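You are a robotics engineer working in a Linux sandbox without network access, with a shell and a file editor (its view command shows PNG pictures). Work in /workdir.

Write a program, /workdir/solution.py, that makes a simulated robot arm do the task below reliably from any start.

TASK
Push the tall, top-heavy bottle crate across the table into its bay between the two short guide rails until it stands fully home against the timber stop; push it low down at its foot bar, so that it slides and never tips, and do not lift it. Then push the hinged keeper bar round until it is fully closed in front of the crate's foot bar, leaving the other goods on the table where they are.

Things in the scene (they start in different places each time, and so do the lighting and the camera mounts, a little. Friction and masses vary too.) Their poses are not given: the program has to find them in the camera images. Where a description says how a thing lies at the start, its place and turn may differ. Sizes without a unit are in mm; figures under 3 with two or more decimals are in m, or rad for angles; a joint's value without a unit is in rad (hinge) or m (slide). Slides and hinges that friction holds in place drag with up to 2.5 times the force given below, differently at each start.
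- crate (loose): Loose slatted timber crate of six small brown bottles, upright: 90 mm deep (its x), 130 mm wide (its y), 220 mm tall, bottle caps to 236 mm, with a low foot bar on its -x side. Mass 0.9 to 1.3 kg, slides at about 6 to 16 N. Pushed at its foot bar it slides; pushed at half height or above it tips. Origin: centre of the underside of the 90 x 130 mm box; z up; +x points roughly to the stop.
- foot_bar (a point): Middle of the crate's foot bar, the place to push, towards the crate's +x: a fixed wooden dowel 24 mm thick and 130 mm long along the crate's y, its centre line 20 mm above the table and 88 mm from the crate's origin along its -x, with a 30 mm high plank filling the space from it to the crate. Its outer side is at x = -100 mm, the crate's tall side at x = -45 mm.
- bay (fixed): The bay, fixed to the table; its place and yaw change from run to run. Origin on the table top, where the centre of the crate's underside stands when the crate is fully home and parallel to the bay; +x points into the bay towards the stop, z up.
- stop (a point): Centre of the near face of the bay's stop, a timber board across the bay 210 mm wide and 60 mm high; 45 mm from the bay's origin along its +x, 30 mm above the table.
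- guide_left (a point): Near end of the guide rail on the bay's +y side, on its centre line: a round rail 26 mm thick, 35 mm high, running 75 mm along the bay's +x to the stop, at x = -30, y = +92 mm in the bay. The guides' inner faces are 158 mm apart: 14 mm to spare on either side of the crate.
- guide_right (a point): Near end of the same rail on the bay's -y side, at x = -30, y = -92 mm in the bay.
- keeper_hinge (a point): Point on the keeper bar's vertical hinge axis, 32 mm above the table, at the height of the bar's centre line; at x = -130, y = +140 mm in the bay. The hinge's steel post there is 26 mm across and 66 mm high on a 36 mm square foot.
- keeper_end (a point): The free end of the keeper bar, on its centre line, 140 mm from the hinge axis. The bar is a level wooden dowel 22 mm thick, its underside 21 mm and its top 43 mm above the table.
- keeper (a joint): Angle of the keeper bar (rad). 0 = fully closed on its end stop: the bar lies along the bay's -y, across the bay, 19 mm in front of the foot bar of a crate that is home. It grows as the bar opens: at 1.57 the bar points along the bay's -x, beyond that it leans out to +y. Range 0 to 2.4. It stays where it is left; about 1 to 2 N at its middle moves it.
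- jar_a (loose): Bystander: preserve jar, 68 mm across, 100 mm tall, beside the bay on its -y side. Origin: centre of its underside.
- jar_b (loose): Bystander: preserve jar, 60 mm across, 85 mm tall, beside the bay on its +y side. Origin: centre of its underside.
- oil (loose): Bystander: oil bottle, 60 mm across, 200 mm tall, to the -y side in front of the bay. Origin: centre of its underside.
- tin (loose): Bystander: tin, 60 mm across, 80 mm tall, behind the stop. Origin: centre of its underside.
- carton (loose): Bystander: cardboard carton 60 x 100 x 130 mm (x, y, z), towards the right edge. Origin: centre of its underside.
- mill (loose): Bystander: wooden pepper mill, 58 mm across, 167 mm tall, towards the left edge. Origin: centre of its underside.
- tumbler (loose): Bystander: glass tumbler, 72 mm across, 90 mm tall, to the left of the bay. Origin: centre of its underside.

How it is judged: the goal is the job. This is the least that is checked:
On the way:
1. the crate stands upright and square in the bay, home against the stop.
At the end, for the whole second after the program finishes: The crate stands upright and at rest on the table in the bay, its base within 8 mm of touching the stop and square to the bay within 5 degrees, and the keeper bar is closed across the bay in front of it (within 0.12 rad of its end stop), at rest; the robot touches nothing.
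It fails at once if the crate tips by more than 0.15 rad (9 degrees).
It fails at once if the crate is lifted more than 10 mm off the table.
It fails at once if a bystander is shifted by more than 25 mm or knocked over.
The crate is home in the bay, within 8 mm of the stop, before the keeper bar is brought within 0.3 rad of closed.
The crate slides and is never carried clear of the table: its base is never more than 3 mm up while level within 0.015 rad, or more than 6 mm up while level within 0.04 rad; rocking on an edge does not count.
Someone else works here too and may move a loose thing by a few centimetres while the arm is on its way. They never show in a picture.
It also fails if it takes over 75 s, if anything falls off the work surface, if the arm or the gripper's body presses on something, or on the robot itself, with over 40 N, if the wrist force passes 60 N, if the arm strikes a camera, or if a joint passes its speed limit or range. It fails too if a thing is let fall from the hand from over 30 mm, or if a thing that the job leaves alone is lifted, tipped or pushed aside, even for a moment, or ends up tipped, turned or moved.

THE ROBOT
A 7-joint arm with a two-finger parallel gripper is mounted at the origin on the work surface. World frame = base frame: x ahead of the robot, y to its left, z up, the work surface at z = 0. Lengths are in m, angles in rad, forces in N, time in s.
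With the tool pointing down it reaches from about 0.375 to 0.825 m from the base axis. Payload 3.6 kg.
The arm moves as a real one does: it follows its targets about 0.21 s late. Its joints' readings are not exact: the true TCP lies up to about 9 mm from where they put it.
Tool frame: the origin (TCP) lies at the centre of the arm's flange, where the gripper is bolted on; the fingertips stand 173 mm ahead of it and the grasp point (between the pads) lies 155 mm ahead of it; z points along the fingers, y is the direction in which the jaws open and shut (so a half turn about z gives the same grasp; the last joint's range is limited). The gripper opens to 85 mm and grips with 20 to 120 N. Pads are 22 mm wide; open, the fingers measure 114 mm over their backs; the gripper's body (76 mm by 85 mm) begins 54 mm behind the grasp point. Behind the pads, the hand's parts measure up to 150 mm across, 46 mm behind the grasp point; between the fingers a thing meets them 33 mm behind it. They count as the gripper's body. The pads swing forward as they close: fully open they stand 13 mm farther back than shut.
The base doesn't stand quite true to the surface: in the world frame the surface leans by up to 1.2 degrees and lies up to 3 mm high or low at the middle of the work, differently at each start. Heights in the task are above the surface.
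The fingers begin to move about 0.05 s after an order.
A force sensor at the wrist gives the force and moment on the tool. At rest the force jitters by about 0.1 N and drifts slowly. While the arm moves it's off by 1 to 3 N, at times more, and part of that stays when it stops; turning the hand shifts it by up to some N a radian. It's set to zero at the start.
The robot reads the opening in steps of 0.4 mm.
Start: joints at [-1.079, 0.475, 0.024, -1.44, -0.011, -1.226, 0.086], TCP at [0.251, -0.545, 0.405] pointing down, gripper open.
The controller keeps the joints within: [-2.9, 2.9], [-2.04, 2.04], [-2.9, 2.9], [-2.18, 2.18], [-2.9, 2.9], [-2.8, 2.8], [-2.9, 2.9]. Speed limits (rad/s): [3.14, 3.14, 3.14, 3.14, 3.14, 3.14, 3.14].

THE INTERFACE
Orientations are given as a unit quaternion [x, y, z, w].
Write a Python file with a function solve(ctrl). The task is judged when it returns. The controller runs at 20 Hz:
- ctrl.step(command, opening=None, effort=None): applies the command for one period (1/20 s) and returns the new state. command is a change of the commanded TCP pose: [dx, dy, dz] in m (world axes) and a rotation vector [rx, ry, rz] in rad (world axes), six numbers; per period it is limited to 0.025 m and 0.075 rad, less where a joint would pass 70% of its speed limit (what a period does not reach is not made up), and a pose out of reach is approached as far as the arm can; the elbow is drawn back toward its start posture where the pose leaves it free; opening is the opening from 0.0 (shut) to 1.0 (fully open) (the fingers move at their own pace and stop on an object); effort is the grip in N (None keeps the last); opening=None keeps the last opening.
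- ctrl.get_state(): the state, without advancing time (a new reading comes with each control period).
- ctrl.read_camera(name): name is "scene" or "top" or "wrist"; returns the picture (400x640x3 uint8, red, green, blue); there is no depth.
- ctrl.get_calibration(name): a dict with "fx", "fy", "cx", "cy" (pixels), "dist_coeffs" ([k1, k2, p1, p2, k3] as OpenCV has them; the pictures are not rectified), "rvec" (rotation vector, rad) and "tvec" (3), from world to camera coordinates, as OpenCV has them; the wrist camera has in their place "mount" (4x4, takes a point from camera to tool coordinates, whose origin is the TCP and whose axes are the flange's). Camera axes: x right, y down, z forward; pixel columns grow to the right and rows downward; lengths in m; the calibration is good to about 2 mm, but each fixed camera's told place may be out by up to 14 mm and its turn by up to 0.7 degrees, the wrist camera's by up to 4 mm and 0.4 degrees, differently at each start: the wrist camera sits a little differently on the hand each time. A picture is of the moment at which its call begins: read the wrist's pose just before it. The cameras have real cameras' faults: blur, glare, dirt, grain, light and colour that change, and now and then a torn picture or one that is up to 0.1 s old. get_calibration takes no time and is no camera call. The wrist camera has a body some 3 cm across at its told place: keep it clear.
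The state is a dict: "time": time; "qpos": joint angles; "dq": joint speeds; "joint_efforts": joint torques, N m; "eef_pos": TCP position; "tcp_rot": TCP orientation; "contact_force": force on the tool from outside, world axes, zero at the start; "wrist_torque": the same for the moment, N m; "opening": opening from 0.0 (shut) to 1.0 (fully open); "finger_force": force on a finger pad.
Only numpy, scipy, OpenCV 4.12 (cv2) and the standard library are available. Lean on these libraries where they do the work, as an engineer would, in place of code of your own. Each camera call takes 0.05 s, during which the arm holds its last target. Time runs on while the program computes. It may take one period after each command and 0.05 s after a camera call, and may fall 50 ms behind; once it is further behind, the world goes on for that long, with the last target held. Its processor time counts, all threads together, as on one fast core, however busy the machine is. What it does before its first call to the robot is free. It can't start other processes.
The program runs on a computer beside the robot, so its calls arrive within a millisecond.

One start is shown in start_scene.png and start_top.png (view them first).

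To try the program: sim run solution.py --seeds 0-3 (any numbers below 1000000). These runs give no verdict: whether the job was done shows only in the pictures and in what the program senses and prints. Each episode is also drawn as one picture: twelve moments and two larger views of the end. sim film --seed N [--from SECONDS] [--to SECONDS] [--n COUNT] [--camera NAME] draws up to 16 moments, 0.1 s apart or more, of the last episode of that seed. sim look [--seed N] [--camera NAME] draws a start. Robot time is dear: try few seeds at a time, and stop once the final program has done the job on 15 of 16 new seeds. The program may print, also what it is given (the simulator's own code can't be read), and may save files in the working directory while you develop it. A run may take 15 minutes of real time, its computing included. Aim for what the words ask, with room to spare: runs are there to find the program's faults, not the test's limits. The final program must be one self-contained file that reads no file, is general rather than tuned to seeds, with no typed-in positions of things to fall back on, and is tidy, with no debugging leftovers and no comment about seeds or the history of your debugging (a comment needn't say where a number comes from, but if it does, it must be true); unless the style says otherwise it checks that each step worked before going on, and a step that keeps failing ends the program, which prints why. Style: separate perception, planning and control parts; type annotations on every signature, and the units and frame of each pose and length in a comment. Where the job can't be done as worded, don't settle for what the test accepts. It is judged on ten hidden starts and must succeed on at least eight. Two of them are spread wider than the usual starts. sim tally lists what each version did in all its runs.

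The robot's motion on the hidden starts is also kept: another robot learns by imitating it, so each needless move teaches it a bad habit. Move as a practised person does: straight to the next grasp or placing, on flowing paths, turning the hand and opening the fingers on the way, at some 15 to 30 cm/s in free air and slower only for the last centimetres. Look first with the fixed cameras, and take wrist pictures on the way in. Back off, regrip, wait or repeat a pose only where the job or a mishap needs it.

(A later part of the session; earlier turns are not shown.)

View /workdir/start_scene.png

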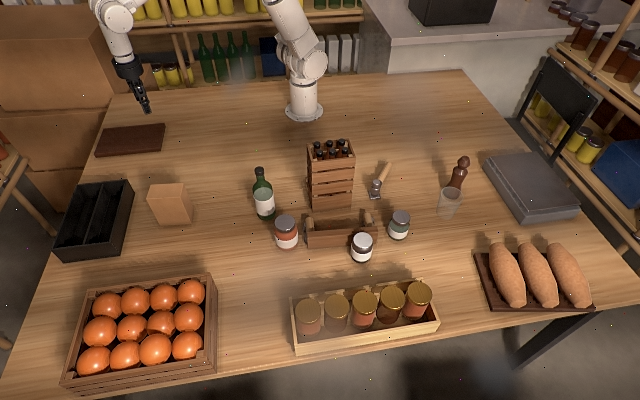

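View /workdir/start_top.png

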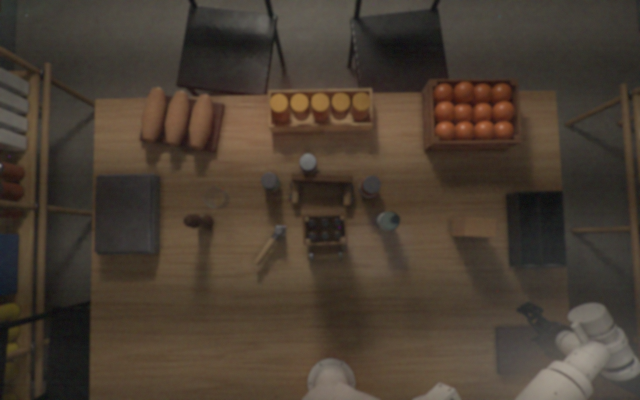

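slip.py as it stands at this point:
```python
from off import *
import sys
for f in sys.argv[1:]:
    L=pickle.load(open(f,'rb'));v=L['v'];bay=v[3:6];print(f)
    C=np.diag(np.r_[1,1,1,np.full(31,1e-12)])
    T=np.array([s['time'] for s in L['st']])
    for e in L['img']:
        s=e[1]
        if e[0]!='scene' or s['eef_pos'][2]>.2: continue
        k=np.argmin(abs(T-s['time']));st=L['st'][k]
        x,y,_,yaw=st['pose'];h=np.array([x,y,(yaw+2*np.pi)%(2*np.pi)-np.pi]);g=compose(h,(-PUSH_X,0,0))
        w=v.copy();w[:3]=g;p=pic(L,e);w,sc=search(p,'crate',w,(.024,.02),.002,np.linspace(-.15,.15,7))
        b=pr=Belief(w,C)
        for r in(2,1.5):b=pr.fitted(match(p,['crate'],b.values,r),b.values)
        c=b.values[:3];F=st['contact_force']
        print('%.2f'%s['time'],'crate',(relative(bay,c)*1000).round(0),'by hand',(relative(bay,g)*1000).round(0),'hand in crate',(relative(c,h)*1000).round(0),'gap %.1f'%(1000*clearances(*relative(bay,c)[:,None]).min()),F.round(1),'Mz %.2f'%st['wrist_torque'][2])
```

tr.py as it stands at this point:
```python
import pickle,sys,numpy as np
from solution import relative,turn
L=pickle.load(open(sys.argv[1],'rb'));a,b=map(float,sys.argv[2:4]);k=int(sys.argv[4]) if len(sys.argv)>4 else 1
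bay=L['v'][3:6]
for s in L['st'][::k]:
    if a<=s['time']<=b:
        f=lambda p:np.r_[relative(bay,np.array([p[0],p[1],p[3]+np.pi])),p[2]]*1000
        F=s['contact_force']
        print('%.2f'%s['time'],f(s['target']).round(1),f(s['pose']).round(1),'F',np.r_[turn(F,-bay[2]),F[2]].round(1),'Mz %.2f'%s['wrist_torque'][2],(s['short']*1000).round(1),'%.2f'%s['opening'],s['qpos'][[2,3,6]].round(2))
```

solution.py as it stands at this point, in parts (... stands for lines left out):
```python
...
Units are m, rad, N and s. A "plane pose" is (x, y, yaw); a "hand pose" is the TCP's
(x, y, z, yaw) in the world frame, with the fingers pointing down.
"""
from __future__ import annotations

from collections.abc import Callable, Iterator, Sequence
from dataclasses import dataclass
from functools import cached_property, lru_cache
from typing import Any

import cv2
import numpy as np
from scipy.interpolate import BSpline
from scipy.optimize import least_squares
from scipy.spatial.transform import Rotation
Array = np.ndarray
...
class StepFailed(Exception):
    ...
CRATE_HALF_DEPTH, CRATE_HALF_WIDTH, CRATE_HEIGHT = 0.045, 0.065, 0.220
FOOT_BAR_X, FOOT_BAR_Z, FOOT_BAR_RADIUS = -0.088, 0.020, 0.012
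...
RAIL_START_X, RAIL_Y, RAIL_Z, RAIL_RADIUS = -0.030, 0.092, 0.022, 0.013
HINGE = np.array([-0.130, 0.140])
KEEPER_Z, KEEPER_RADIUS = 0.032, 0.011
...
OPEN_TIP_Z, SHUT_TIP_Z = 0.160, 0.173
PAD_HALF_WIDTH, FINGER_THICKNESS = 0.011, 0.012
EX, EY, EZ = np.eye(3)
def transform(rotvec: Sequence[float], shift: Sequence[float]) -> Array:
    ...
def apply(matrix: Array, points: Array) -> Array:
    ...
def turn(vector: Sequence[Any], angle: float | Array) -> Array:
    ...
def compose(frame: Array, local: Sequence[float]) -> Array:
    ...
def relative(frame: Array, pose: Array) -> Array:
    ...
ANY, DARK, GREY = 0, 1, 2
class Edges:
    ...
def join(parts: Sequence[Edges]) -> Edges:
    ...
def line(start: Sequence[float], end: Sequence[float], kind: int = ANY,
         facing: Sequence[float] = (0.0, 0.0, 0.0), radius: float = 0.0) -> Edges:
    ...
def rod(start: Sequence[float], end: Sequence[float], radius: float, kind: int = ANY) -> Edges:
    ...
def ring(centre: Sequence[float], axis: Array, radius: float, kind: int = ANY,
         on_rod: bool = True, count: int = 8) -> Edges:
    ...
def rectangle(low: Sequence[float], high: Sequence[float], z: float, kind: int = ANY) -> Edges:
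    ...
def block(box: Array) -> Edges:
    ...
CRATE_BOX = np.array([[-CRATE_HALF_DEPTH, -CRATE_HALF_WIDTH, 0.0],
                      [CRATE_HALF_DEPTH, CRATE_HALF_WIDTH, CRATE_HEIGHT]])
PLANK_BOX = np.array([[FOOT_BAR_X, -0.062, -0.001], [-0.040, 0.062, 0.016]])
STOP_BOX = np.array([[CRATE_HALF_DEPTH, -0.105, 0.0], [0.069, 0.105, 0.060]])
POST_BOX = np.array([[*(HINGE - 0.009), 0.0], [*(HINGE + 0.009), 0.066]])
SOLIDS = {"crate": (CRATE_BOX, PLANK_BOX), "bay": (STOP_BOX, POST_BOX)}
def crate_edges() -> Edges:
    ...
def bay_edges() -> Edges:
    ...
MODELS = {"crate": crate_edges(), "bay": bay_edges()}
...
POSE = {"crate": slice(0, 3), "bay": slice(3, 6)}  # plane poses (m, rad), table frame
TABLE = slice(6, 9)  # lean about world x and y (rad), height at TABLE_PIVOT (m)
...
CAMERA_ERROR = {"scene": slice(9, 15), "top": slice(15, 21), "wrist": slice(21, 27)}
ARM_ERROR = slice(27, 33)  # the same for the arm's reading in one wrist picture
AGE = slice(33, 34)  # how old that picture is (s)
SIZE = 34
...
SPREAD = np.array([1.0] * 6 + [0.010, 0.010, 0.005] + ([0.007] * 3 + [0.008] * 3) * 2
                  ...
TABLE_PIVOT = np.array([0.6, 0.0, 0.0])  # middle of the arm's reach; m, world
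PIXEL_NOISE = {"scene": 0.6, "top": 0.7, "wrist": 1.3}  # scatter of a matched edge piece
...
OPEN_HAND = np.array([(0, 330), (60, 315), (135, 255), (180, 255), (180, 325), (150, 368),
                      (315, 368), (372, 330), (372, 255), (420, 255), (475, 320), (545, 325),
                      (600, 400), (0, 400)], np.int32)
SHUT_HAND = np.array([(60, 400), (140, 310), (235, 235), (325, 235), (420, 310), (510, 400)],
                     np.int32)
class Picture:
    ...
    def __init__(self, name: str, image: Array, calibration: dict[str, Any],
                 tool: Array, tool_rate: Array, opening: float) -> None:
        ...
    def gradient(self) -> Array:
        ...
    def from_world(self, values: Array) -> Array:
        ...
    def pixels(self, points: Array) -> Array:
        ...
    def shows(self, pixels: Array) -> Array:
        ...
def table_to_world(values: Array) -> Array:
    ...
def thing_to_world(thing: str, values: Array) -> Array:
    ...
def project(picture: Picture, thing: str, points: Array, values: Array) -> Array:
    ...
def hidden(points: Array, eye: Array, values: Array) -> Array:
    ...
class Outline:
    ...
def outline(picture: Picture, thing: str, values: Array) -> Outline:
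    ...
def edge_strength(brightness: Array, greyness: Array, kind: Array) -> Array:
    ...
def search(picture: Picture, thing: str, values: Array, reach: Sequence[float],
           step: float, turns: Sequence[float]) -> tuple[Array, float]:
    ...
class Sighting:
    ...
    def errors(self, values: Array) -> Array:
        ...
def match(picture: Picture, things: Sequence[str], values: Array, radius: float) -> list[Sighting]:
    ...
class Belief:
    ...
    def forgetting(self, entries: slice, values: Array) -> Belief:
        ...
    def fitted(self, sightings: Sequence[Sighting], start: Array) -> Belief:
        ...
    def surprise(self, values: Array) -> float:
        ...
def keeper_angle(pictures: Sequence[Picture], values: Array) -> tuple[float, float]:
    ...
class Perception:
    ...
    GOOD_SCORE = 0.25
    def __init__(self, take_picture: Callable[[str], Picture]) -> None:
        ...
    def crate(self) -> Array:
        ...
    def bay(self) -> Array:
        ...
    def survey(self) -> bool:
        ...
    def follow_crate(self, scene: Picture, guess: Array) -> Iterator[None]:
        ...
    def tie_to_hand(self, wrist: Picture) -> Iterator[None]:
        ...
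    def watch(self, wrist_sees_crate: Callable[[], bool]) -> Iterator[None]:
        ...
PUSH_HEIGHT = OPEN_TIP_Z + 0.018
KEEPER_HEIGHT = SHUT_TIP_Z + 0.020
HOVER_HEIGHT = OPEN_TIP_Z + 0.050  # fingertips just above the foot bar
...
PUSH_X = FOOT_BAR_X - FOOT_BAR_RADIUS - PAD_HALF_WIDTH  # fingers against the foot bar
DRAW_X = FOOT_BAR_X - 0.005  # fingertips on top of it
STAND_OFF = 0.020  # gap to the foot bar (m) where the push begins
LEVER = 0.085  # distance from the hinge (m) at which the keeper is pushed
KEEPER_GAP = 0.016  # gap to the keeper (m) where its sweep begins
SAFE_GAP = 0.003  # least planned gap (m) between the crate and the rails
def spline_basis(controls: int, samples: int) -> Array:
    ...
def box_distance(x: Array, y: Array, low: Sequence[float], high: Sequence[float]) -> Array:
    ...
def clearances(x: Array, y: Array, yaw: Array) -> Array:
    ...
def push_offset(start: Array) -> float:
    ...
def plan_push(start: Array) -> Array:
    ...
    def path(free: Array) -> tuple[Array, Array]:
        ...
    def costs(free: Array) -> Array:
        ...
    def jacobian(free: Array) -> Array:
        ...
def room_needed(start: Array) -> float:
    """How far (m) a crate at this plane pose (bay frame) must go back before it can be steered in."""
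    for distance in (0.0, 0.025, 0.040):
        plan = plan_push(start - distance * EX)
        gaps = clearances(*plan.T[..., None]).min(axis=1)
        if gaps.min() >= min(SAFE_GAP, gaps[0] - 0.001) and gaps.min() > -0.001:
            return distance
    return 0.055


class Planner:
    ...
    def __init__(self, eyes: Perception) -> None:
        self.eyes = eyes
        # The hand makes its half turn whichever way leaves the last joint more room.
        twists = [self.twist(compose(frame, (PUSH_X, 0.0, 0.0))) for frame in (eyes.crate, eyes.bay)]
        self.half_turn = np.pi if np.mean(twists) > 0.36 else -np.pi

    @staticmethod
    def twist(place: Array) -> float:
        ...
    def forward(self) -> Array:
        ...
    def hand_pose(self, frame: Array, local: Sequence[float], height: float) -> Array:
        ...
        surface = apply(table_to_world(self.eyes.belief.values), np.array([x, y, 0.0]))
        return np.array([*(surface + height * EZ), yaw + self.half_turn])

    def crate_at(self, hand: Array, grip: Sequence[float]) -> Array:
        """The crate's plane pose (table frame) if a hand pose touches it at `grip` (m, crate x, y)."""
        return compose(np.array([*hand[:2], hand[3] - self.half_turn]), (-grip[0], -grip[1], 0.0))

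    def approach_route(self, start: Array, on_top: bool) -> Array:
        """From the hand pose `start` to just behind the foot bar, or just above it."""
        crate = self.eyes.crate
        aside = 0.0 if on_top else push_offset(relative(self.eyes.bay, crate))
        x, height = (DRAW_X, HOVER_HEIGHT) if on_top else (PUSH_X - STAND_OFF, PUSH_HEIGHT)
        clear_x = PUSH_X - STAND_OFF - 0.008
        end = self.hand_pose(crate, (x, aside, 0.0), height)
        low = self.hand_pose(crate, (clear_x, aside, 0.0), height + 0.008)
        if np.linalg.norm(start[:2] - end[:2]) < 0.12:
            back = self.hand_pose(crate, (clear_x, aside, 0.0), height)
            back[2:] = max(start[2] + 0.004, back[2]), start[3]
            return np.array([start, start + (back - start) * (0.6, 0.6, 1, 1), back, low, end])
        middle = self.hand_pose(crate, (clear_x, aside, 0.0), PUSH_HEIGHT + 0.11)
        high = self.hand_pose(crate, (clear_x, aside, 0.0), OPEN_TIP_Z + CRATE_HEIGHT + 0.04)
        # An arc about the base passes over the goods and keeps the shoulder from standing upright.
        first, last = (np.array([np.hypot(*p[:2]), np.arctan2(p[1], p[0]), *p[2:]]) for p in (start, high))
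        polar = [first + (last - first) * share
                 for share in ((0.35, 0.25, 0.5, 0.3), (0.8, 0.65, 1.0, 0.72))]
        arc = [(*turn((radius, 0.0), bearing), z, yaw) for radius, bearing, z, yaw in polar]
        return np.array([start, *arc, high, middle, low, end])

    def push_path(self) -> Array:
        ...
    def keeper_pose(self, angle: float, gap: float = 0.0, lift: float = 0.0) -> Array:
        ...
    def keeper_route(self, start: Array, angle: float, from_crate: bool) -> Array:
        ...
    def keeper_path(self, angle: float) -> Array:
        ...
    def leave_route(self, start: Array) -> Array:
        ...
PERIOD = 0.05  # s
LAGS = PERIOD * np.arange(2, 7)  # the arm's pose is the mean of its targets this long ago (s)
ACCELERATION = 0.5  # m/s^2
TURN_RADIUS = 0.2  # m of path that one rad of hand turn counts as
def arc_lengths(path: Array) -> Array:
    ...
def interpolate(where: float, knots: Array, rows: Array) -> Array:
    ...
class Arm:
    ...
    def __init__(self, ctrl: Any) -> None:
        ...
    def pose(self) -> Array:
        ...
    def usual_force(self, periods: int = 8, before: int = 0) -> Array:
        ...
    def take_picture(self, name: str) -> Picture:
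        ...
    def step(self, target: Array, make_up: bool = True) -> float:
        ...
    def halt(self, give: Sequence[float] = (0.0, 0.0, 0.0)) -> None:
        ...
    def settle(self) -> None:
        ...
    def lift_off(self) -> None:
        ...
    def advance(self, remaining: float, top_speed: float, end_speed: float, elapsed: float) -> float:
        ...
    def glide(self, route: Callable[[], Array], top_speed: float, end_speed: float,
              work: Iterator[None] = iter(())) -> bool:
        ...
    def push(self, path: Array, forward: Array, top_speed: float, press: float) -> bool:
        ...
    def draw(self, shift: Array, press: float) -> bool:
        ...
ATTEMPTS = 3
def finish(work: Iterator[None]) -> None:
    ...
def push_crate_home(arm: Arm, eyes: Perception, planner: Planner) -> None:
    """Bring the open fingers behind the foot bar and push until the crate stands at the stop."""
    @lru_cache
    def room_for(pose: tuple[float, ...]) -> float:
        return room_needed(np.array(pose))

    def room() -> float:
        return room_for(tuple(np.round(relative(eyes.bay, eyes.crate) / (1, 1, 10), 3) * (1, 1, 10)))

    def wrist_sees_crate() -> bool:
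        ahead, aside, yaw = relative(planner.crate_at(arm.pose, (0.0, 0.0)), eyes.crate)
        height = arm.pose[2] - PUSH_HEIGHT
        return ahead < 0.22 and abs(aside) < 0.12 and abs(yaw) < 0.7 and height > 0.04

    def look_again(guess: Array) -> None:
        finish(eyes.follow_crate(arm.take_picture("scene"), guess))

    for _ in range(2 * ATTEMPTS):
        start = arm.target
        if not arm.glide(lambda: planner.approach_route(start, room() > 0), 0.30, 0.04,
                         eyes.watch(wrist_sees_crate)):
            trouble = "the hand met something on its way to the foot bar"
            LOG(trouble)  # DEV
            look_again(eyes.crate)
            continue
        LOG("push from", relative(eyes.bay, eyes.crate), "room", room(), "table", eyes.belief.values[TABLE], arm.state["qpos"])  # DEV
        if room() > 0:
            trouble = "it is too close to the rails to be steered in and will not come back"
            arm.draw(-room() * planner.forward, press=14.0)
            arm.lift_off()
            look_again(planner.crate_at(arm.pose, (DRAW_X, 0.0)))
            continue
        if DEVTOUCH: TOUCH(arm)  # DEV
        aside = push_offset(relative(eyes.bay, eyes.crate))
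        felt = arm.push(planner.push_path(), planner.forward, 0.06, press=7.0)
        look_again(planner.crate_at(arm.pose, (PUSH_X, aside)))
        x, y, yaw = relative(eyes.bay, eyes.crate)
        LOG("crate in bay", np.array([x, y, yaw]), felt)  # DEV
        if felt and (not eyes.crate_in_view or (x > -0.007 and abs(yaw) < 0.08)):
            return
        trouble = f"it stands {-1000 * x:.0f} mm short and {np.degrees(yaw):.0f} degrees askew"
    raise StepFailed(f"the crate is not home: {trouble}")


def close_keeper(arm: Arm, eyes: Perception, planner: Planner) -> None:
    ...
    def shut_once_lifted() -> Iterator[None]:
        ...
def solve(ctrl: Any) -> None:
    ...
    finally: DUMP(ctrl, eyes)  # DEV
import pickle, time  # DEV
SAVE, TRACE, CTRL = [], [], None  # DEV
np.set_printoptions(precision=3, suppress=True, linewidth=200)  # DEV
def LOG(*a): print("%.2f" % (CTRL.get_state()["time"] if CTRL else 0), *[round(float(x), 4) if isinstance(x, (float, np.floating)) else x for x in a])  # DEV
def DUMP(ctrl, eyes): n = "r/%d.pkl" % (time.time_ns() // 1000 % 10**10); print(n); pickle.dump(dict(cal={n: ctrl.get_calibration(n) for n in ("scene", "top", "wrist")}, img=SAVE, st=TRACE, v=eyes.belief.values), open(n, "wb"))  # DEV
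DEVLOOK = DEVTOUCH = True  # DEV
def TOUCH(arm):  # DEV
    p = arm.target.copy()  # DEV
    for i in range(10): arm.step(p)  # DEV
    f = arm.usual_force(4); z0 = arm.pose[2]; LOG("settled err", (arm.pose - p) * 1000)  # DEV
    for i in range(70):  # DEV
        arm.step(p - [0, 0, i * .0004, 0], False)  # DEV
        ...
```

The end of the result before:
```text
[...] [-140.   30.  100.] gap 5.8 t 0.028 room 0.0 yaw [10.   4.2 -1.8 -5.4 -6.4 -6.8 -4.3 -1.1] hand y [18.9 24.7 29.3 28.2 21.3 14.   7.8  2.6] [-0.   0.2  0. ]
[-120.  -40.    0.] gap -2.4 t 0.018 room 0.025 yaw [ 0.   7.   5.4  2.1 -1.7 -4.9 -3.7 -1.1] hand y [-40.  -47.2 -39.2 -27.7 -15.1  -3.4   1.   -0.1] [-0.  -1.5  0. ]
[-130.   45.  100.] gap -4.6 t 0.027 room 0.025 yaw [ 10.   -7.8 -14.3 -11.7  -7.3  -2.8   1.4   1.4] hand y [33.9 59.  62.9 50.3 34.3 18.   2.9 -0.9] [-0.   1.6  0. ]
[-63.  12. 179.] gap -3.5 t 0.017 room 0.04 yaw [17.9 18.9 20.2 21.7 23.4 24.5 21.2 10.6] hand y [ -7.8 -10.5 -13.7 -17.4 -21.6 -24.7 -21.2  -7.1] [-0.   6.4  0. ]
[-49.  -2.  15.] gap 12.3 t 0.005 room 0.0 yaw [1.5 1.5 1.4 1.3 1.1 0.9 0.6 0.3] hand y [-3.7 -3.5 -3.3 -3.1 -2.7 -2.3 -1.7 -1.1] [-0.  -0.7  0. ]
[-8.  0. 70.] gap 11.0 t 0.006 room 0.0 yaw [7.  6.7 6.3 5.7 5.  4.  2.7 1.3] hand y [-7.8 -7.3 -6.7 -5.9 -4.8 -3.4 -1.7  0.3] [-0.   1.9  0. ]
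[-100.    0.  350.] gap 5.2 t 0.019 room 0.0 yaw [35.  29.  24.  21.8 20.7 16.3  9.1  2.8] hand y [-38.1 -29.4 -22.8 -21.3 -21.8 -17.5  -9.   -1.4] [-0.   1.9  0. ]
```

```bash
cd /workdir; export OPENBLAS_NUM_THREADS=1; cat > e3.py <<'E'
exec(open('ed.py').read())
between("    @lru_cache","    def wrist_sees_crate","")
rep("import cached_property, lru_cache","import cached_property")
rep("planner.approach_route(start, room() > 0)","planner.approach_route(start)")
s=s.replace("\"room\", room()","\"room\", planner.room").replace("if room() > 0","if planner.room > 0").replace("-room() *","-planner.room *")
rep("else -np.pi\n","else -np.pi\n        self.judged: tuple[Array, float] | None = None  # a pose in the bay and the room it needs\n")
between("    def approach_route","        middle = self.hand_pose",'''    @property
    def room(self) -> float:
        """How far (m) the crate has to be drawn back from where it stands now."""
        start = relative(self.eyes.bay, self.eyes.crate)
        if self.judged is None or np.any(np.abs(start - self.judged[0]) > (0.003, 0.002, 0.03)):
            self.judged = start, room_needed(start)
        return self.judged[1]

    def approach_route(self, start: Array) -> Array:
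        """From the hand pose `start` to just behind the foot bar, or above it to draw it back."""
        crate = self.eyes.crate
        if self.room > 0:
            x, aside, height = DRAW_X, 0.0, HOVER_HEIGHT
        else:
            x, aside, height = PUSH_X - STAND_OFF, push_offset(relative(self.eyes.bay, crate)), PUSH_HEIGHT
        clear_x = min(x - 0.008, PUSH_X - 0.015)
        end = self.hand_pose(crate, (x, aside, 0.0), height)
        low = self.hand_pose(crate, (clear_x, aside, 0.0), height + 0.008)
        if np.linalg.norm(start[:2] - end[:2]) < 0.12:
            back = np.array([*low[:2], max(start[2], low[2]), start[3]])
            return np.array([start, start + (back - start) * (0.7, 0.7, 0.0, 0.0), back, low, end])
''')
open('solution.py','w').write(s)
E
python3 e3.py; sim run solution.py --seeds 9,12 > o.txt; sed 's/^    for distance in (0.0, 0.025, 0.040):/    if start[0] > -0.118: return 0.03\n&/; s/^DEVLOOK = DEVTOUCH = True/DEVLOOK = DEVTOUCH = False/' solution.py > t.py; sim run t.py --seeds 6 >> o.txt; grep -v " scene 0" o.txt; python3 slip.py $(grep -o "r/[0-9]*.pkl" o.txt | head -2)
```

```text
seed 9: ran (27.24 s, 0.54 s of it while the program computed)
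  peaks (forces smoothed over 0.04 s; joint_speed as a share of its limit): {'wrist_N': 44.11, 'joint_speed': 0.5}
  printed:
    0.31 survey [ 0.585 -0.032  0.278  0.697 -0.037  0.11  -0.002  0.007 -0.003] rel [-0.111  0.017  0.168] keeper 1.865 0.4234 [0.32  0.353 0.363 0.424] 2.2006
    0.31 half turn -3.1416
    3.06 wrist 0.165 z 0.4018 surprise 1.9418 d [-5.637 -8.339  1.13  -5.539 -8.319  0.846 -1.705  1.234 -3.86 ] age [0.002]
    3.41 wrist 0.1913 z 0.3383 surprise 0.8109 d [-0.209 -1.738  0.465 -0.178 -1.595  0.919 -0.273 -0.042 -0.127] age [0.006]
    3.71 push from [-0.111  0.017  0.168] room 0.0 table [-0.004  0.009 -0.007] [-0.004  0.524 -0.069 -2.053  0.064 -0.564  2.756]
    4.21 settled err [-2.704 -1.04  -3.977 -2.715]
    5.86 TOUCH tip height mm 13.415
    6.46 plan clearance 0.0039 yaw range 0.0 0.1678 end [-0.     0.002  0.   ] 0.009
    8.21 stop False short 0.0625 lift 0.0005 force [-13.205  -0.737   7.982] drag None
    8.41 crate in bay [-0.06   0.007  0.203] False
    8.91 push from [-0.055  0.005  0.226] room 0.0 table [-0.006  0.008 -0.007] [-0.016  0.64  -0.077 -1.89   0.079 -0.614  2.699]
    9.41 settled err [-0.771 -1.007 -0.202 -0.626]
    11.36 TOUCH tip height mm 14.3216
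    11.96 plan clearance 0.0006 yaw range 0.0 0.2649 end [-0.     0.005  0.   ] 0.0075
    12.66 stop False short 0.0518 lift 0.0025 force [-22.076  -5.757  17.361] drag None
    12.76 crate in bay [-0.051  0.004  0.318] False
    13.26 push from [-0.051  0.004  0.318] room 0.0 table [-0.006  0.008 -0.007] [-0.05   0.653 -0.046 -1.86   0.05  -0.629  2.614]
    13.76 settled err [-0.029 -1.118  0.01  -2.53 ]
    15.66 TOUCH tip height mm 14.3817
    16.26 plan clearance -0.0008 yaw range 0.0 0.3288 end [-0.     0.011  0.   ] 0.009
    17.01 stop False short 0.0439 lift 0.002 force [-27.739  -9.966  22.355] drag None
    17.11 crate in bay [-0.048  0.003  0.366] False
    17.97 push from [-0.048  0.003  0.366] room 0.055 table [-0.006  0.008 -0.007] [-0.069  0.642 -0.031 -1.754  0.03  -0.742  2.555]
    19.07 touch at -0.0198 -0.0152
    21.18 push from [-0.094  0.009  0.409] room 0.04 table [-0.006  0.008 -0.007] [-0.081  0.575 -0.046 -1.886  0.041 -0.678  2.482]
    22.23 touch at -0.0189 -0.0146
    24.04 push from [-0.129  0.014  0.459] room 0.025 table [-0.006  0.008 -0.007] [-0.083  0.536 -0.06  -1.97   0.053 -0.635  2.404]
    25.09 touch at -0.0189 -0.0143
    Stopped: the crate is not home: it is too close to the rails to be steered in and will not come back.
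    r/1821458900.pkl
seed 12: ran (21.73 s, 0.18 s of it while the program computed)
  peaks (forces smoothed over 0.04 s; joint_speed as a share of its limit): {'wrist_N': 14.31, 'joint_speed': 0.3}
  printed:
    0.28 survey [ 0.523  0.129 -0.289  0.65   0.123 -0.136 -0.003 -0.007 -0.007] rel [-0.127 -0.011 -0.152] keeper 2.195 0.4479 [0.396 0.382 0.334 0.341] 2.7236
    0.28 half turn 3.1416
    4.83 wrist 0.2012 z 0.3282 surprise 2.2437 d [  3.99  -15.184   3.73    3.818 -14.785   3.45   -5.495  -1.668  -0.735] age [-0.001]
    5.18 wrist 0.2127 z 0.2473 surprise 0.5826 d [-0.07  -0.755  0.049 -0.067 -0.773  0.046  0.016  0.167  0.642] age [-0.009]
    5.28 push from [-0.127 -0.011 -0.152] room 0.0 table [-0.009 -0.008 -0.007] [ 0.433  0.501  0.05  -2.173 -0.046 -0.472 -2.35 ]
    5.78 settled err [-0.084 -0.42  -2.937 -0.692]
    7.28 TOUCH tip height mm 11.7133
    7.88 plan clearance 0.0079 yaw range -0.152 0.0077 end [-0.    -0.001  0.   ] -0.009
    11.13 stop True short 0.0005 lift 0.0 force [-11.387  -0.772   5.191] drag [-2.417  0.587 -2.286]
    11.23 crate in bay [-0.001 -0.001  0.006] True
    15.18 stop True short 0.0014 lift 0.0 force [-5.114  3.151  2.567] drag [-0.912  2.104  0.109]
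    16.33 keeper 1.505 0.0861 True
    19.28 stop True short 0.0013 lift 0.0 force [-4.645 -1.394  3.608] drag [ 0.554 -0.344  0.172]
    20.43 keeper 0.2 0.1454 True
    Done: the crate is home and the keeper is closed.
    r/1809313599.pkl
seed 9 drawn, picture: /workdir/pics/film_26_9.png
seed 12 drawn, picture: /workdir/pics/film_26_12.png
2 run
seed 6: ran (16.17 s, 0.23 s of it while the program computed)
  peaks (forces smoothed over 0.04 s; joint_speed as a share of its limit): {'wrist_N': 46.37, 'joint_speed': 0.56}
  printed:
    0.33 survey [ 0.518  0.022 -0.113  0.618  0.014 -0.045  0.002  0.011 -0.004] rel [-0.101  0.004 -0.068] keeper 2.18 0.4561 [0.371 0.369 0.361 0.376] 1.8153
    0.33 half turn -3.1416
    3.08 wrist 0.1627 z 0.417 surprise 0.6952 d [-2.599  1.509 -1.266 -2.528  1.29  -0.371  0.688  0.285 -0.372] age [0.013]
    3.42 wrist 0.1831 z 0.4059 surprise 1.0689 d [ 0.439 -0.352 -0.735  0.414 -0.587 -2.115  0.867  0.217  0.408] age [0.001]
    3.77 wrist 0.2079 z 0.3514 surprise 1.0086 d [ 0.393 -1.125 -0.751  0.398 -1.138 -0.269 -0.41  -0.537 -0.169] age [0.001]
    4.08 push from [-0.101  0.005 -0.068] room 0.03 table [ 0.003  0.011 -0.004] [ 0.644  0.622 -0.65  -2.004  0.593 -0.719  2.855]
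    4.88 touch at -0.0144 -0.0134
    6.47 push from [-0.123 -0.005 -0.128] room 0.0 table [ 0.003  0.012 -0.004] [ 0.661  0.639 -0.638 -2.134  0.712 -0.596  2.801]
    6.47 plan clearance 0.0089 yaw range -0.1276 0.0 end [-0.    -0.001  0.   ] -0.0052
    9.53 stop True short 0.001 lift 0.0 force [-9.594  1.331  4.985] drag [-1.446 -0.097 -2.066]
    9.62 crate in bay [-0.001  0.003  0.03 ] True
    13.72 stop True short 0.0034 lift 0.0 force [-7.902  3.928  5.588] drag [-2.068  1.811  0.212]
    14.88 keeper -0.07 0.5509 True
    Done: the crate is home and the keeper is closed.
    r/1874249990.pkl
seed 6 drawn, picture: /workdir/pics/film_27_6.png
1 run
r/1821458900.pkl
6.76 crate [-112.   17.  169.] by hand [-125.   24.  167.] hand in crate [-123.    9.   -2.] gap 39.2 [-3.2 -1.7 -0.5] Mz -0.05
7.11 crate [-109.   17.  162.] by hand [-111.   26.  139.] hand in crate [-111.   11.  -22.] gap 39.5 [-6.6 -3.1  2.7] Mz -0.06
7.46 crate [-91.  17. 125.] by hand [-94.  26. 103.] hand in crate [-113.   11.  -22.] gap 23.3 [-5.9 -1.1 -1.3] Mz -0.03
7.81 crate [-73.  13. 148.] by hand [-77.  20. 127.] hand in crate [-114.   10.  -21.] gap 7.8 [-5.3 -0.6 -2.2] Mz 0.05
8.16 crate [-60.   7. 220.] by hand [-64.   7. 149.] hand in crate [-114.    9.  -71.] gap -0.1 [-16.5  -2.4   7.5] Mz 0.59
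8.26 crate [-60.   7. 199.] by hand [-60.   0. 146.] hand in crate [-112.   -0.  -53.] gap -0.4 [-17.7 -11.1   6.7] Mz 0.74
8.51 crate [-55.   5. 279.] by hand [-62.   0. 145.] hand in crate [-118.   12. -134.] gap -0.5 [-6.4 -5.8  2.9] Mz 0.08
12.01 crate [-56.   5. 274.] by hand [-76.   9. 227.] hand in crate [-129.   14.  -46.] gap 0.2 [-3.2 -2.1 -0.3] Mz -0.06
12.36 crate [-56.   5. 283.] by hand [-64.  10. 227.] hand in crate [-117.   14.  -56.] gap 0.6 [-3.3 -1.6  0.2] Mz -0.04
12.71 crate [-51.   4. 332.] by hand [-54.   7. 256.] hand in crate [-112.   12.  -76.] gap -0.6 [-30.   -9.1  19.5] Mz 1.26
12.86 crate [-50.   4. 342.] by hand [-53.   6. 257.] hand in crate [-113.   12.  -86.] gap -0.7 [-23.1  -7.6  20.1] Mz 0.90
16.41 crate [-51.   4. 349.] by hand [-72.   8. 322.] hand in crate [-129.   15.  -26.] gap 0.4 [-3.6 -1.3 -0.3] Mz -0.04
16.76 crate [-51.   4. 347.] by hand [-57.  12. 326.] hand in crate [-114.   12.  -21.] gap 0.3 [-6.4 -3.3  3. ] Mz 0.17
17.06 crate [-48.   3. 372.] by hand [-49.   7. 326.] hand in crate [-110.    9.  -46.] gap -0.8 [-37.5 -14.4  25.6] Mz 1.64
17.27 crate [-46.   3. 395.] by hand [-49.   6. 327.] hand in crate [-112.   11.  -68.] gap -0.8 [-23.5  -6.3  22. ] Mz 0.92
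20.42 crate [-95.  10. 445.] by hand [-81.  15. 374.] hand in crate [-96.   7. -72.] gap 42.9 [-2.4 -1.  -0. ] Mz -0.05
20.63 crate [-95.   9. 444.] by hand [-86.  13. 370.] hand in crate [-101.    7.  -74.] gap 42.6 [-2.  -1.7  0. ] Mz -0.04
23.28 crate [-129.   14.  460.] by hand [-113.   23.  424.] hand in crate [-93.   5. -36.] gap 29.0 [-2.5 -1.8 -0.3] Mz -0.04
23.49 crate [-129.   14.  466.] by hand [-118.   20.  419.] hand in crate [-98.   6. -47.] gap 29.0 [-2.3 -1.9  0.3] Mz -0.04
25.84 crate [-149.   16.  448.] by hand [-133.   28.  474.] hand in crate [-92.   1.  26.] gap 25.8 [-2.8 -1.8 -1.2] Mz -0.04
r/1809313599.pkl
7.98 crate [-126.  -12. -136.] by hand [-148.  -17. -153.] hand in crate [-131.   -6.  -18.] gap 54.1 [ 1.3  1.4 -0.1] Mz 0.02
8.33 crate [-127.  -12. -136.] by hand [-134.  -19. -152.] hand in crate [-117.   -6.  -16.] gap 54.3 [ 1.6  0.8 -0.4] Mz 0.01
8.68 crate [-116.   -9. -117.] by hand [-117.  -19. -109.] hand in crate [-111.  -11.    7.] gap 44.2 [-3.   2.   2.1] Mz -0.05
9.03 crate [-97.  -9. -45.] by hand [-97. -20. -58.] hand in crate [-111.   -9.  -13.] gap 24.9 [-0.6  1.7 -2.1] Mz 0.01
9.38 crate [-82. -11. -15.] by hand [-78. -20. -25.] hand in crate [-107.   -7.  -10.] gap 8.0 [-1.1  0.7 -2.9] Mz -0.11
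9.73 crate [-58.  -2.  24.] by hand [-58. -12.   7.] hand in crate [-111.   -8.  -17.] gap 12.2 [-0.9  1.3 -2. ] Mz -0.02
10.08 crate [-38.  -1.  25.] by hand [-38. -11.  10.] hand in crate [-111.   -8.  -15.] gap 13.4 [-0.9  1.9 -2.6] Mz 0.06
10.43 crate [-16.  -1.  17.] by hand [-16. -11.   1.] hand in crate [-112.   -8.  -16.] gap 12.6 [-0.8  2.1 -2.5] Mz 0.03
11.18 crate [-1. -1.  8.] by hand [ -0. -10.  -3.] hand in crate [-111.   -8.  -12.] gap 12.9 [-11.8  -0.7   7.1] Mz 0.01
```

```bash
cd /workdir; python3 tr.py r/1874249990.pkl 3.7 6.6 | cut -c1-150; echo; python3 tr.py r/1821458900.pkl 2.9 4.3 | cut -c1-150
```

```text
3.73 [-217.4   13.4  -67.2  225.3] [-221.9   -6.2    9.9  285.4] F [ 1.3 -6.7  0.8] Mz -0.14 [  -6.1   48.3   -9.6 -176.9] 1.00 [-0.73 -1.99  2.88]
3.77 [-213.3   13.2  -67.3  219.8] [-221.2   -2.8   -0.6  273.5] F [ 0.2 -5.8  1.1] Mz -0.16 [  -6.5   50.   -10.9 -183.4] 1.00 [-0.72 -2.    2.88]
3.83 [-208.6   12.4  -67.6  215.4] [-219.5    0.1  -10.5  260.8] F [ 0.6 -6.  -0.6] Mz -0.15 [  -6.9   51.1  -11.4 -188.2] 1.00 [-0.7  -2.    2.87]
3.92 [-204.    11.9  -67.8  212.4] [-214.6    4.2  -28.3  239.5] F [ 1.7 -5.3 -2.1] Mz -0.15 [  -7.2   51.9  -12.1 -191.8] 1.00 [-0.67 -2.01  2.86]
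4.03 [-195.6   11.2  -67.9  208.9] [-211.1    5.7  -41.9  225.8] F [ 1.1 -5.9 -0.5] Mz -0.16 [  -6.8   52.8  -13.3 -194.6] 1.00 [-0.66 -2.01  2.86]
4.08 [-193.6   11.   -68.   208.3] [-209.7    5.7  -47.7  220.9] F [-0.7 -6.1 -0.2] Mz -0.15 [  -6.3   53.6  -14.  -196.5] 1.00 [-0.65 -2.    2.85]
4.12 [-193.6   11.   -68.   207.4] [-206.4    5.6  -52.7  216.8] F [ 0.6 -6.2 -0.8] Mz -0.17 [  -6.3   53.6  -14.  -196.5] 1.00 [-0.64 -2.    2.85]
4.17 [-193.6   11.   -68.   206.5] [-203.     5.6  -57.1  213.3] F [ 1.3 -5.4 -0.3] Mz -0.17 [  -6.3   53.6  -14.  -196.5] 1.00 [-0.64 -1.99  2.85]
4.22 [-193.6   11.   -68.   205.6] [-200.1    5.6  -60.8  210.4] F [ 1.6 -5.9  0.2] Mz -0.17 [  -6.3   53.6  -14.  -196.5] 1.00 [-0.64 -1.99  2.85]
4.28 [-193.6   11.   -68.   204.7] [-197.9    5.4  -63.6  208. ] F [ 1.5 -5.4  0.2] Mz -0.17 [  -6.3   53.6  -14.  -196.5] 1.00 [-0.63 -1.98  2.85]
4.33 [-193.6   11.   -68.   203.8] [-196.8    5.4  -65.7  206.1] F [ 0.9 -5.7  0.2] Mz -0.16 [  -6.3   53.6  -14.  -196.5] 1.00 [-0.63 -1.98  2.85]
4.38 [-193.6   11.   -68.   202.9] [-196.     5.3  -67.3  204.5] F [ 1.2 -5.4 -0.1] Mz -0.17 [  -6.3   53.6  -14.  -196.5] 1.00 [-0.63 -1.98  2.85]
4.42 [-193.6   11.   -68.   202. ] [-195.5    5.3  -68.3  203.1] F [ 0.7 -5.7 -0. ] Mz -0.16 [  -6.3   53.6  -14.  -196.5] 1.00 [-0.63 -1.98  2.85]
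4.47 [-193.6   11.   -68.   201.1] [-195.2    5.2  -69.   201.9] F [ 1.  -6.3 -0.3] Mz -0.17 [  -6.3   53.6  -14.  -196.5] 1.00 [-0.63 -1.98  2.85]
4.53 [-193.6   11.   -68.   200.2] [-195.     5.2  -69.4  200.8] F [ 0.7 -6.4  0.1] Mz -0.17 [  -6.3   53.6  -14.  -196.5] 1.00 [-0.62 -1.98  2.85]
4.58 [-193.6   11.   -68.   199.3] [-194.8    5.2  -69.6  199.8] F [ 0.9 -6.3  0.2] Mz -0.18 [  -6.3   53.6  -14.  -196.5] 1.00 [-0.62 -1.98  2.85]
4.62 [-193.6   11.   -68.   198.4] [-194.6    5.2  -69.7  198.9] F [ 0.8 -6.1  0.2] Mz -0.16 [  -6.3   53.6  -14.  -196.5] 1.00 [-0.62 -1.98  2.84]
4.67 [-193.6   11.   -68.   197.5] [-194.4    5.3  -69.6  198. ] F [ 0.8 -6.2  0.3] Mz -0.16 [  -6.3   53.6  -14.  -196.5] 1.00 [-0.62 -1.98  2.84]
4.72 [-193.6   11.   -68.   196.6] [-194.2    5.3  -69.5  197.1] F [ 0.8 -6.   0. ] Mz -0.16 [  -6.3   53.6  -14.  -196.5] 1.00 [-0.62 -1.98  2.84]
4.78 [-193.6   11.   -68.   195.7] [-193.9    5.4  -69.3  196.2] F [ 0.8 -6.1  0.3] Mz -0.16 [  -6.3   53.6  -14.  -196.5] 1.00 [-0.62 -1.98  2.84]
4.83 [-193.6   11.   -68.   194.8] [-193.7    5.5  -69.1  195.4] F [ 0.9 -5.8 -0. ] Mz -0.17 [  -6.3   53.6  -14.  -196.5] 1.00 [-0.61 -1.98  2.84]
4.88 [-193.6   11.   -68.   193.9] [-193.6    5.4  -69.1  194.9] F [ 0.5 -4.8 12.7] Mz -0.17 [  -6.3   53.6  -14.  -196.5] 1.00 [-0.61 -1.98  2.84]
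4.92 [-194.8   11.   -68.   193.9] [-193.5    5.3  -67.5  194.6] F [-0.1 -1.8 22.9] Mz -0.18 [  -6.3   53.6  -14.  -196.5] 1.00 [-0.61 -1.98  2.84]
4.97 [-197.3   11.   -68.   194.1] [-193.5    5.4  -65.9  194.5] F [-2.4 -0.  29.8] Mz -0.29 [  -6.3   53.6  -14.  -196.5] 1.00 [-0.61 -1.98  2.84]
5.03 [-199.8   11.   -68.   194.5] [-193.6    5.4  -65.1  194.3] F [-3.7  0.4 35.6] Mz -0.35 [  -6.3   53.6  -14.  -196.5] 1.00 [-0.61 -1.98  2.84]
5.08 [-202.3   11.   -68.   195.1] [-193.9    5.3  -65.2  194.2] F [-2.4  3.6 45.1] Mz -0.34 [  -6.3   53.6  -14.  -196.5] 1.00 [-0.61 -1.98  2.83]
5.12 [-204.8   11.   -68.   195.8] [-194.     5.4  -65.1  194.1] F [-3.1  2.1 46.7] Mz -0.39 [  -6.3   53.6  -14.  -196.5] 1.00 [-0.61 -1.98  2.83]
5.17 [-207.3   11.   -68.   196.7] [-194.5    5.5  -64.3  194.2] F [ 0.  -0.2 39.8] Mz -0.41 [  -6.3   53.6  -14.  -196.5] 1.00 [-0.61 -1.98  2.83]
5.22 [-209.8   11.   -68.   197.3] [-195.5    5.7  -63.9  194.2] F [ 2.5  0.9 38. ] Mz -0.37 [  -6.3   53.6  -14.  -196.5] 1.00 [-0.61 -1.99  2.83]
5.28 [-212.3   11.   -68.   197.9] [-196.7    5.9  -55.6  194.4] F [10.8 -1.5 23.2] Mz 0.25 [  -6.3   53.6  -14.  -196.5] 1.00 [-0.61 -1.99  2.82]
5.33 [-214.8   11.   -68.   198.2] [-198.8    5.8  -55.5  194.5] F [ 9.3 -3.6 19.2] Mz 0.19 [  -6.3   53.6  -14.  -196.5] 1.00 [-0.61 -2.    2.82]
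5.38 [-217.3   11.   -68.   198.3] [-201.8    5.6  -56.4  194.6] F [ 8.2 -4.1 17.6] Mz 0.17 [  -6.3   53.6  -14.  -196.5] 1.00 [-0.61 -2.    2.82]
5.42 [-219.8   11.   -68.   198.4] [-204.6    5.5  -57.1  194.7] F [ 7.5 -4.6 15.5] Mz 0.12 [  -6.3   53.6  -14.  -196.5] 1.00 [-0.61 -2.01  2.82]
5.47 [-222.3   11.   -68.   198.5] [-207.4    5.5  -57.4  194.8] F [ 7.9 -4.7 14.6] Mz 0.10 [  -6.3   53.6  -14.  -196.5] 1.00 [-0.62 -2.02  2.82]
5.53 [-224.    11.   -68.   198.5] [-210.2    5.4  -57.8  194.9] F [ 7.3 -4.2 15.1] Mz 0.10 [  -6.3   53.6  -14.  -196.5] 1.00 [-0.62 -2.02  2.82]
5.58 [-224.    11.   -68.   201.5] [-213.1    5.2  -58.2  194.9] F [ 7.6 -5.  15.5] Mz 0.09 [  -6.3   53.6  -14.  -196.5] 1.00 [-0.62 -2.03  2.82]
5.62 [-224.    11.   -68.   204.5] [-216.    5.  -59.  195.] F [ 7.7 -4.4 12.8] Mz 0.09 [  -6.3   53.6  -14.  -196.5] 1.00 [-0.62 -2.04  2.82]
5.67 [-224.    11.   -68.   207.5] [-218.7    5.   -62.7  195.4] F [ 3.7 -6.6  5.9] Mz -0.06 [  -6.3   53.6  -14.  -196.5] 1.00 [-0.62 -2.04  2.82]
5.72 [-224.    11.   -68.   210.5] [-220.9    5.3  -65.9  196.1] F [ 0.7 -5.7 -0.1] Mz -0.16 [  -6.3   53.6  -14.  -196.5] 1.00 [-0.63 -2.04  2.83]
5.83 [-225.3   10.9  -68.   210.5] [-223.5    5.7  -68.6  200.1] F [ 0.5 -5.9  0.1] Mz -0.16 [  -6.3   53.6  -14.  -196.5] 1.00 [-0.64 -2.05  2.83]
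5.88 [-230.2   10.5  -68.   210.5] [-224.     5.5  -68.9  202.2] F [ 1.4 -5.8  0.1] Mz -0.16 [  -6.3   53.6  -14.  -196.5] 1.00 [-0.64 -2.05  2.83]
5.97 [-234.    10.2  -68.   210.5] [-226.3    5.1  -69.2  204.8] F [ 1.2 -5.5  0.1] Mz -0.17 [  -6.3   53.6  -14.  -196.5] 1.00 [-0.65 -2.05  2.83]
6.03 [-243.9    9.4  -68.5  210.3] [-228.1    5.   -69.3  205.5] F [ 1.  -6.2 -0.2] Mz -0.16 [  -6.3   53.6  -14.  -196.5] 1.00 [-0.65 -2.06  2.83]
6.08 [-250.1    8.9  -69.9  209.7] [-231.1    4.8  -69.5  206. ] F [ 1.1 -5.6  0.8] Mz -0.17 [  -6.3   53.6  -14.  -196.5] 1.00 [-0.65 -2.06  2.83]
6.12 [-256.8    8.4  -76.3  207. ] [-235.5    4.3  -68.6  206.3] F [ 1.  -6.3  0.5] Mz -0.17 [  -6.3   53.6  -14.  -196.5] 1.00 [-0.66 -2.07  2.83]
6.17 [-259.7    8.1  -90.7  200.8] [-240.6    4.   -69.8  206.1] F [ 1.  -6.1  0.1] Mz -0.17 [  -6.3   53.6  -14.  -196.5] 1.00 [-0.66 -2.08  2.83]
6.22 [-260.4    8.  -103.9  194.7] [-246.     3.7  -73.1  205. ] F [ 0.3 -5.9  1.3] Mz -0.16 [  -6.3   53.6  -14.  -196.5] 1.00 [-0.66 -2.1   2.82]
6.28 [-259.8    7.8 -114.3  189.3] [-251.1    3.3  -79.9  202.8] F [ 0.8 -6.   0.8] Mz -0.16 [  -6.3   53.6  -14.  -196.5] 1.00 [-0.66 -2.11  2.82]
6.33 [-258.5    7.6 -121.6  184.6] [-254.6    2.9  -88.   200.2] F [ 0.5 -5.9  0.7] Mz -0.17 [  -6.2   54.7  -13.1 -195.2] 1.00 [-0.66 -2.12  2.81]
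6.38 [-256.6    7.4 -125.8  180.9] [-256.6    3.1  -95.8  196.4] F [ 0.  -5.7  0.2] Mz -0.17 [  -6.3   55.5  -12.5 -194.5] 1.00 [-0.65 -2.13  2.81]
6.42 [-254.7    7.1 -127.5  178.2] [-257.6    3.1 -103.4  192.1] F [ 0.4 -5.2  0.2] Mz -0.17 [  -6.6   56.1  -12.2 -194.5] 1.00 [-0.65 -2.13  2.8 ]
6.47 [-253.5    7.  -127.7  176.9] [-257.7    3.3 -110.1  188. ] F [ 0.4 -5.9 -0.5] Mz -0.17 [  -6.7   56.5  -12.1 -195.1] 1.00 [-0.64 -2.13  2.8 ]
6.53 [-250.6    6.6 -127.7  176.9] [-257.3    3.4 -115.3  184.4] F [ 0.2 -6.1 -0.6] Mz -0.17 [  -6.7   56.9  -12.1 -195.9] 1.00 [-0.63 -2.13  2.8 ]
6.58 [-247.6    6.2 -127.7  176.8] [-256.8    3.5 -119.6  181.4] F [ 0.9 -6.1 -0.5] Mz -0.17 [  -6.6   57.2  -12.2 -196.6] 1.00 [-0.63 -2.13  2.8 ]

2.96 [-242.5   11.7  167.3  319.4] [-246.2    0.1  212.9  371.5] F [-3.1 -0.7  0.2] Mz -0.05 [ -1.5   1.4  -2.3 -13.3] 1.00 [-0.08 -1.88  2.73]
3.01 [-242.4   12.2  165.8  289.6] [-245.1    3.6  200.8  363.6] F [-3.4 -1.2  0.9] Mz -0.06 [ -1.4   1.7  -2.8 -15.1] 1.00 [-0.08 -1.89  2.75]
3.06 [-242.4   12.2  165.8  276.4] [-243.9    6.6  191.   352.6] F [-3.5 -1.5  1.1] Mz -0.06 [ -1.4   1.7  -3.  -16.1] 1.00 [-0.08 -1.9   2.76]
3.11 [-245.     9.1  166.2  262.4] [-242.8    8.9  182.9  338.3] F [-4.2 -0.7  0.8] Mz -0.05 [ -1.6   1.6  -2.6 -16.3] 1.00 [-0.08 -1.92  2.78]
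3.21 [-246.5    7.2  166.5  249.9] [-242.    11.   171.6  304.4] F [-3.4 -1.3 -1.8] Mz -0.06 [ -1.8   1.4  -2.2 -15.9] 1.00 [-0.08 -1.96  2.78]
3.31 [-247.1    6.1  166.7  227.5] [-243.3   11.2  165.5  278. ] F [-3.5 -1.  -1.2] Mz -0.06 [ -1.9   1.1  -3.2 -15.5] 1.00 [-0.08 -1.99  2.78]
3.36 [-246.9    5.6  166.8  208.5] [-243.7   10.9  164.7  267.4] F [-4.7 -2.1  2.5] Mz -0.07 [ -2.1   0.8  -4.2 -15.2] 1.00 [-0.08 -2.    2.78]
3.41 [-246.8    5.3  166.8  200.6] [-243.8   10.5  164.7  254.9] F [-3.3 -1.5  1. ] Mz -0.06 [ -2.3   0.4  -4.7 -15.1] 1.00 [-0.08 -2.01  2.78]
3.46 [-246.5    4.4  167.1  193.6] [-244.1    9.9  164.4  241. ] F [-4.4 -1.8 -1.5] Mz -0.05 [ -2.6  -0.   -4.6 -14.8] 1.00 [-0.08 -2.02  2.77]
3.56 [-245.9    4.   167.2  187.4] [-245.     8.1  163.4  216.9] F [-3.6 -1.1 -2.6] Mz -0.05 [ -2.7  -0.3  -4.5 -14.3] 1.00 [-0.07 -2.04  2.77]
3.66 [-243.8    4.   167.3  177.1] [-246.     4.9  159.3  201.5] F [-3.6 -0.6 -0.8] Mz -0.05 [ -2.7  -0.2  -5.4 -13. ] 1.00 [-0.07 -2.05  2.76]
3.71 [-241.3    4.3  167.3  172.2] [-246.2    3.   157.   195.7] F [-4.2 -3.7  0.2] Mz -0.06 [ -2.7   0.2  -5.9 -11.4] 1.00 [-0.07 -2.05  2.76]
3.76 [-241.3    4.3  167.3  172.2] [-245.8    2.9  157.9  189.2] F [-3.6 -1.7 -1.2] Mz -0.06 [ -2.7   0.4  -5.9 -10.2] 1.00 [-0.07 -2.05  2.75]
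3.81 [-241.3    4.3  167.3  172.2] [-245.2    2.9  159.1  182.9] F [-3.6 -1.2 -1.1] Mz -0.05 [-2.6  0.6 -5.6 -9.4] 1.00 [-0.07 -2.06  2.75]
3.86 [-241.3    4.3  167.3  172.2] [-244.7    3.   160.2  177.9] F [-3.3 -2.1 -0.3] Mz -0.06 [-2.4  0.7 -5.2 -8.9] 1.00 [-0.06 -2.06  2.75]
3.91 [-241.3    4.3  167.3  172.2] [-244.4    3.1  161.3  174.3] F [-3.9 -1.8 -0.6] Mz -0.06 [-2.2  0.8 -4.8 -8.4] 1.00 [-0.06 -2.06  2.75]
3.96 [-241.3    4.3  167.3  172.2] [-244.1    3.2  162.2  171.9] F [-3.4 -1.2 -0.6] Mz -0.06 [-1.8  0.9 -4.7 -8.1] 1.00 [-0.06 -2.06  2.75]
4.01 [-241.3    4.3  167.3  172.2] [-244.     3.2  162.9  170.4] F [-3.3 -1.  -0.6] Mz -0.04 [-1.5  1.1 -4.5 -7.7] 1.00 [-0.06 -2.06  2.74]
4.06 [-241.3    4.3  167.3  172.2] [-244.     3.2  163.4  169.5] F [-3.3 -0.8 -0.3] Mz -0.03 [-1.2  1.2 -4.1 -7.3] 1.00 [-0.06 -2.06  2.74]
4.11 [-241.3    4.3  167.3  172.2] [-244.     3.3  163.7  168.9] F [-3.2 -0.8 -0.7] Mz -0.04 [-0.9  1.4 -3.7 -6.9] 1.00 [-0.06 -2.06  2.74]
4.16 [-241.3    4.3  167.3  172.2] [-244.1    3.3  164.   168.5] F [-3.3 -1.  -0.4] Mz -0.04 [-0.6  1.5 -3.2 -6.6] 1.00 [-0.06 -2.06  2.74]
4.21 [-241.3    4.3  167.3  172.2] [-244.1    3.5  164.6  168.2] F [-3.5 -0.8 -0.5] Mz -0.06 [-0.3  1.6 -2.7 -6.3] 1.00 [-0.06 -2.06  2.74]
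4.26 [-241.3    4.3  167.3  172.2] [-244.     3.9  165.4  168.1] F [-3.6 -1.  -0.4] Mz -0.06 [-0.3  1.6 -2.7 -6.3] 1.00 [-0.06 -2.06  2.74]
```

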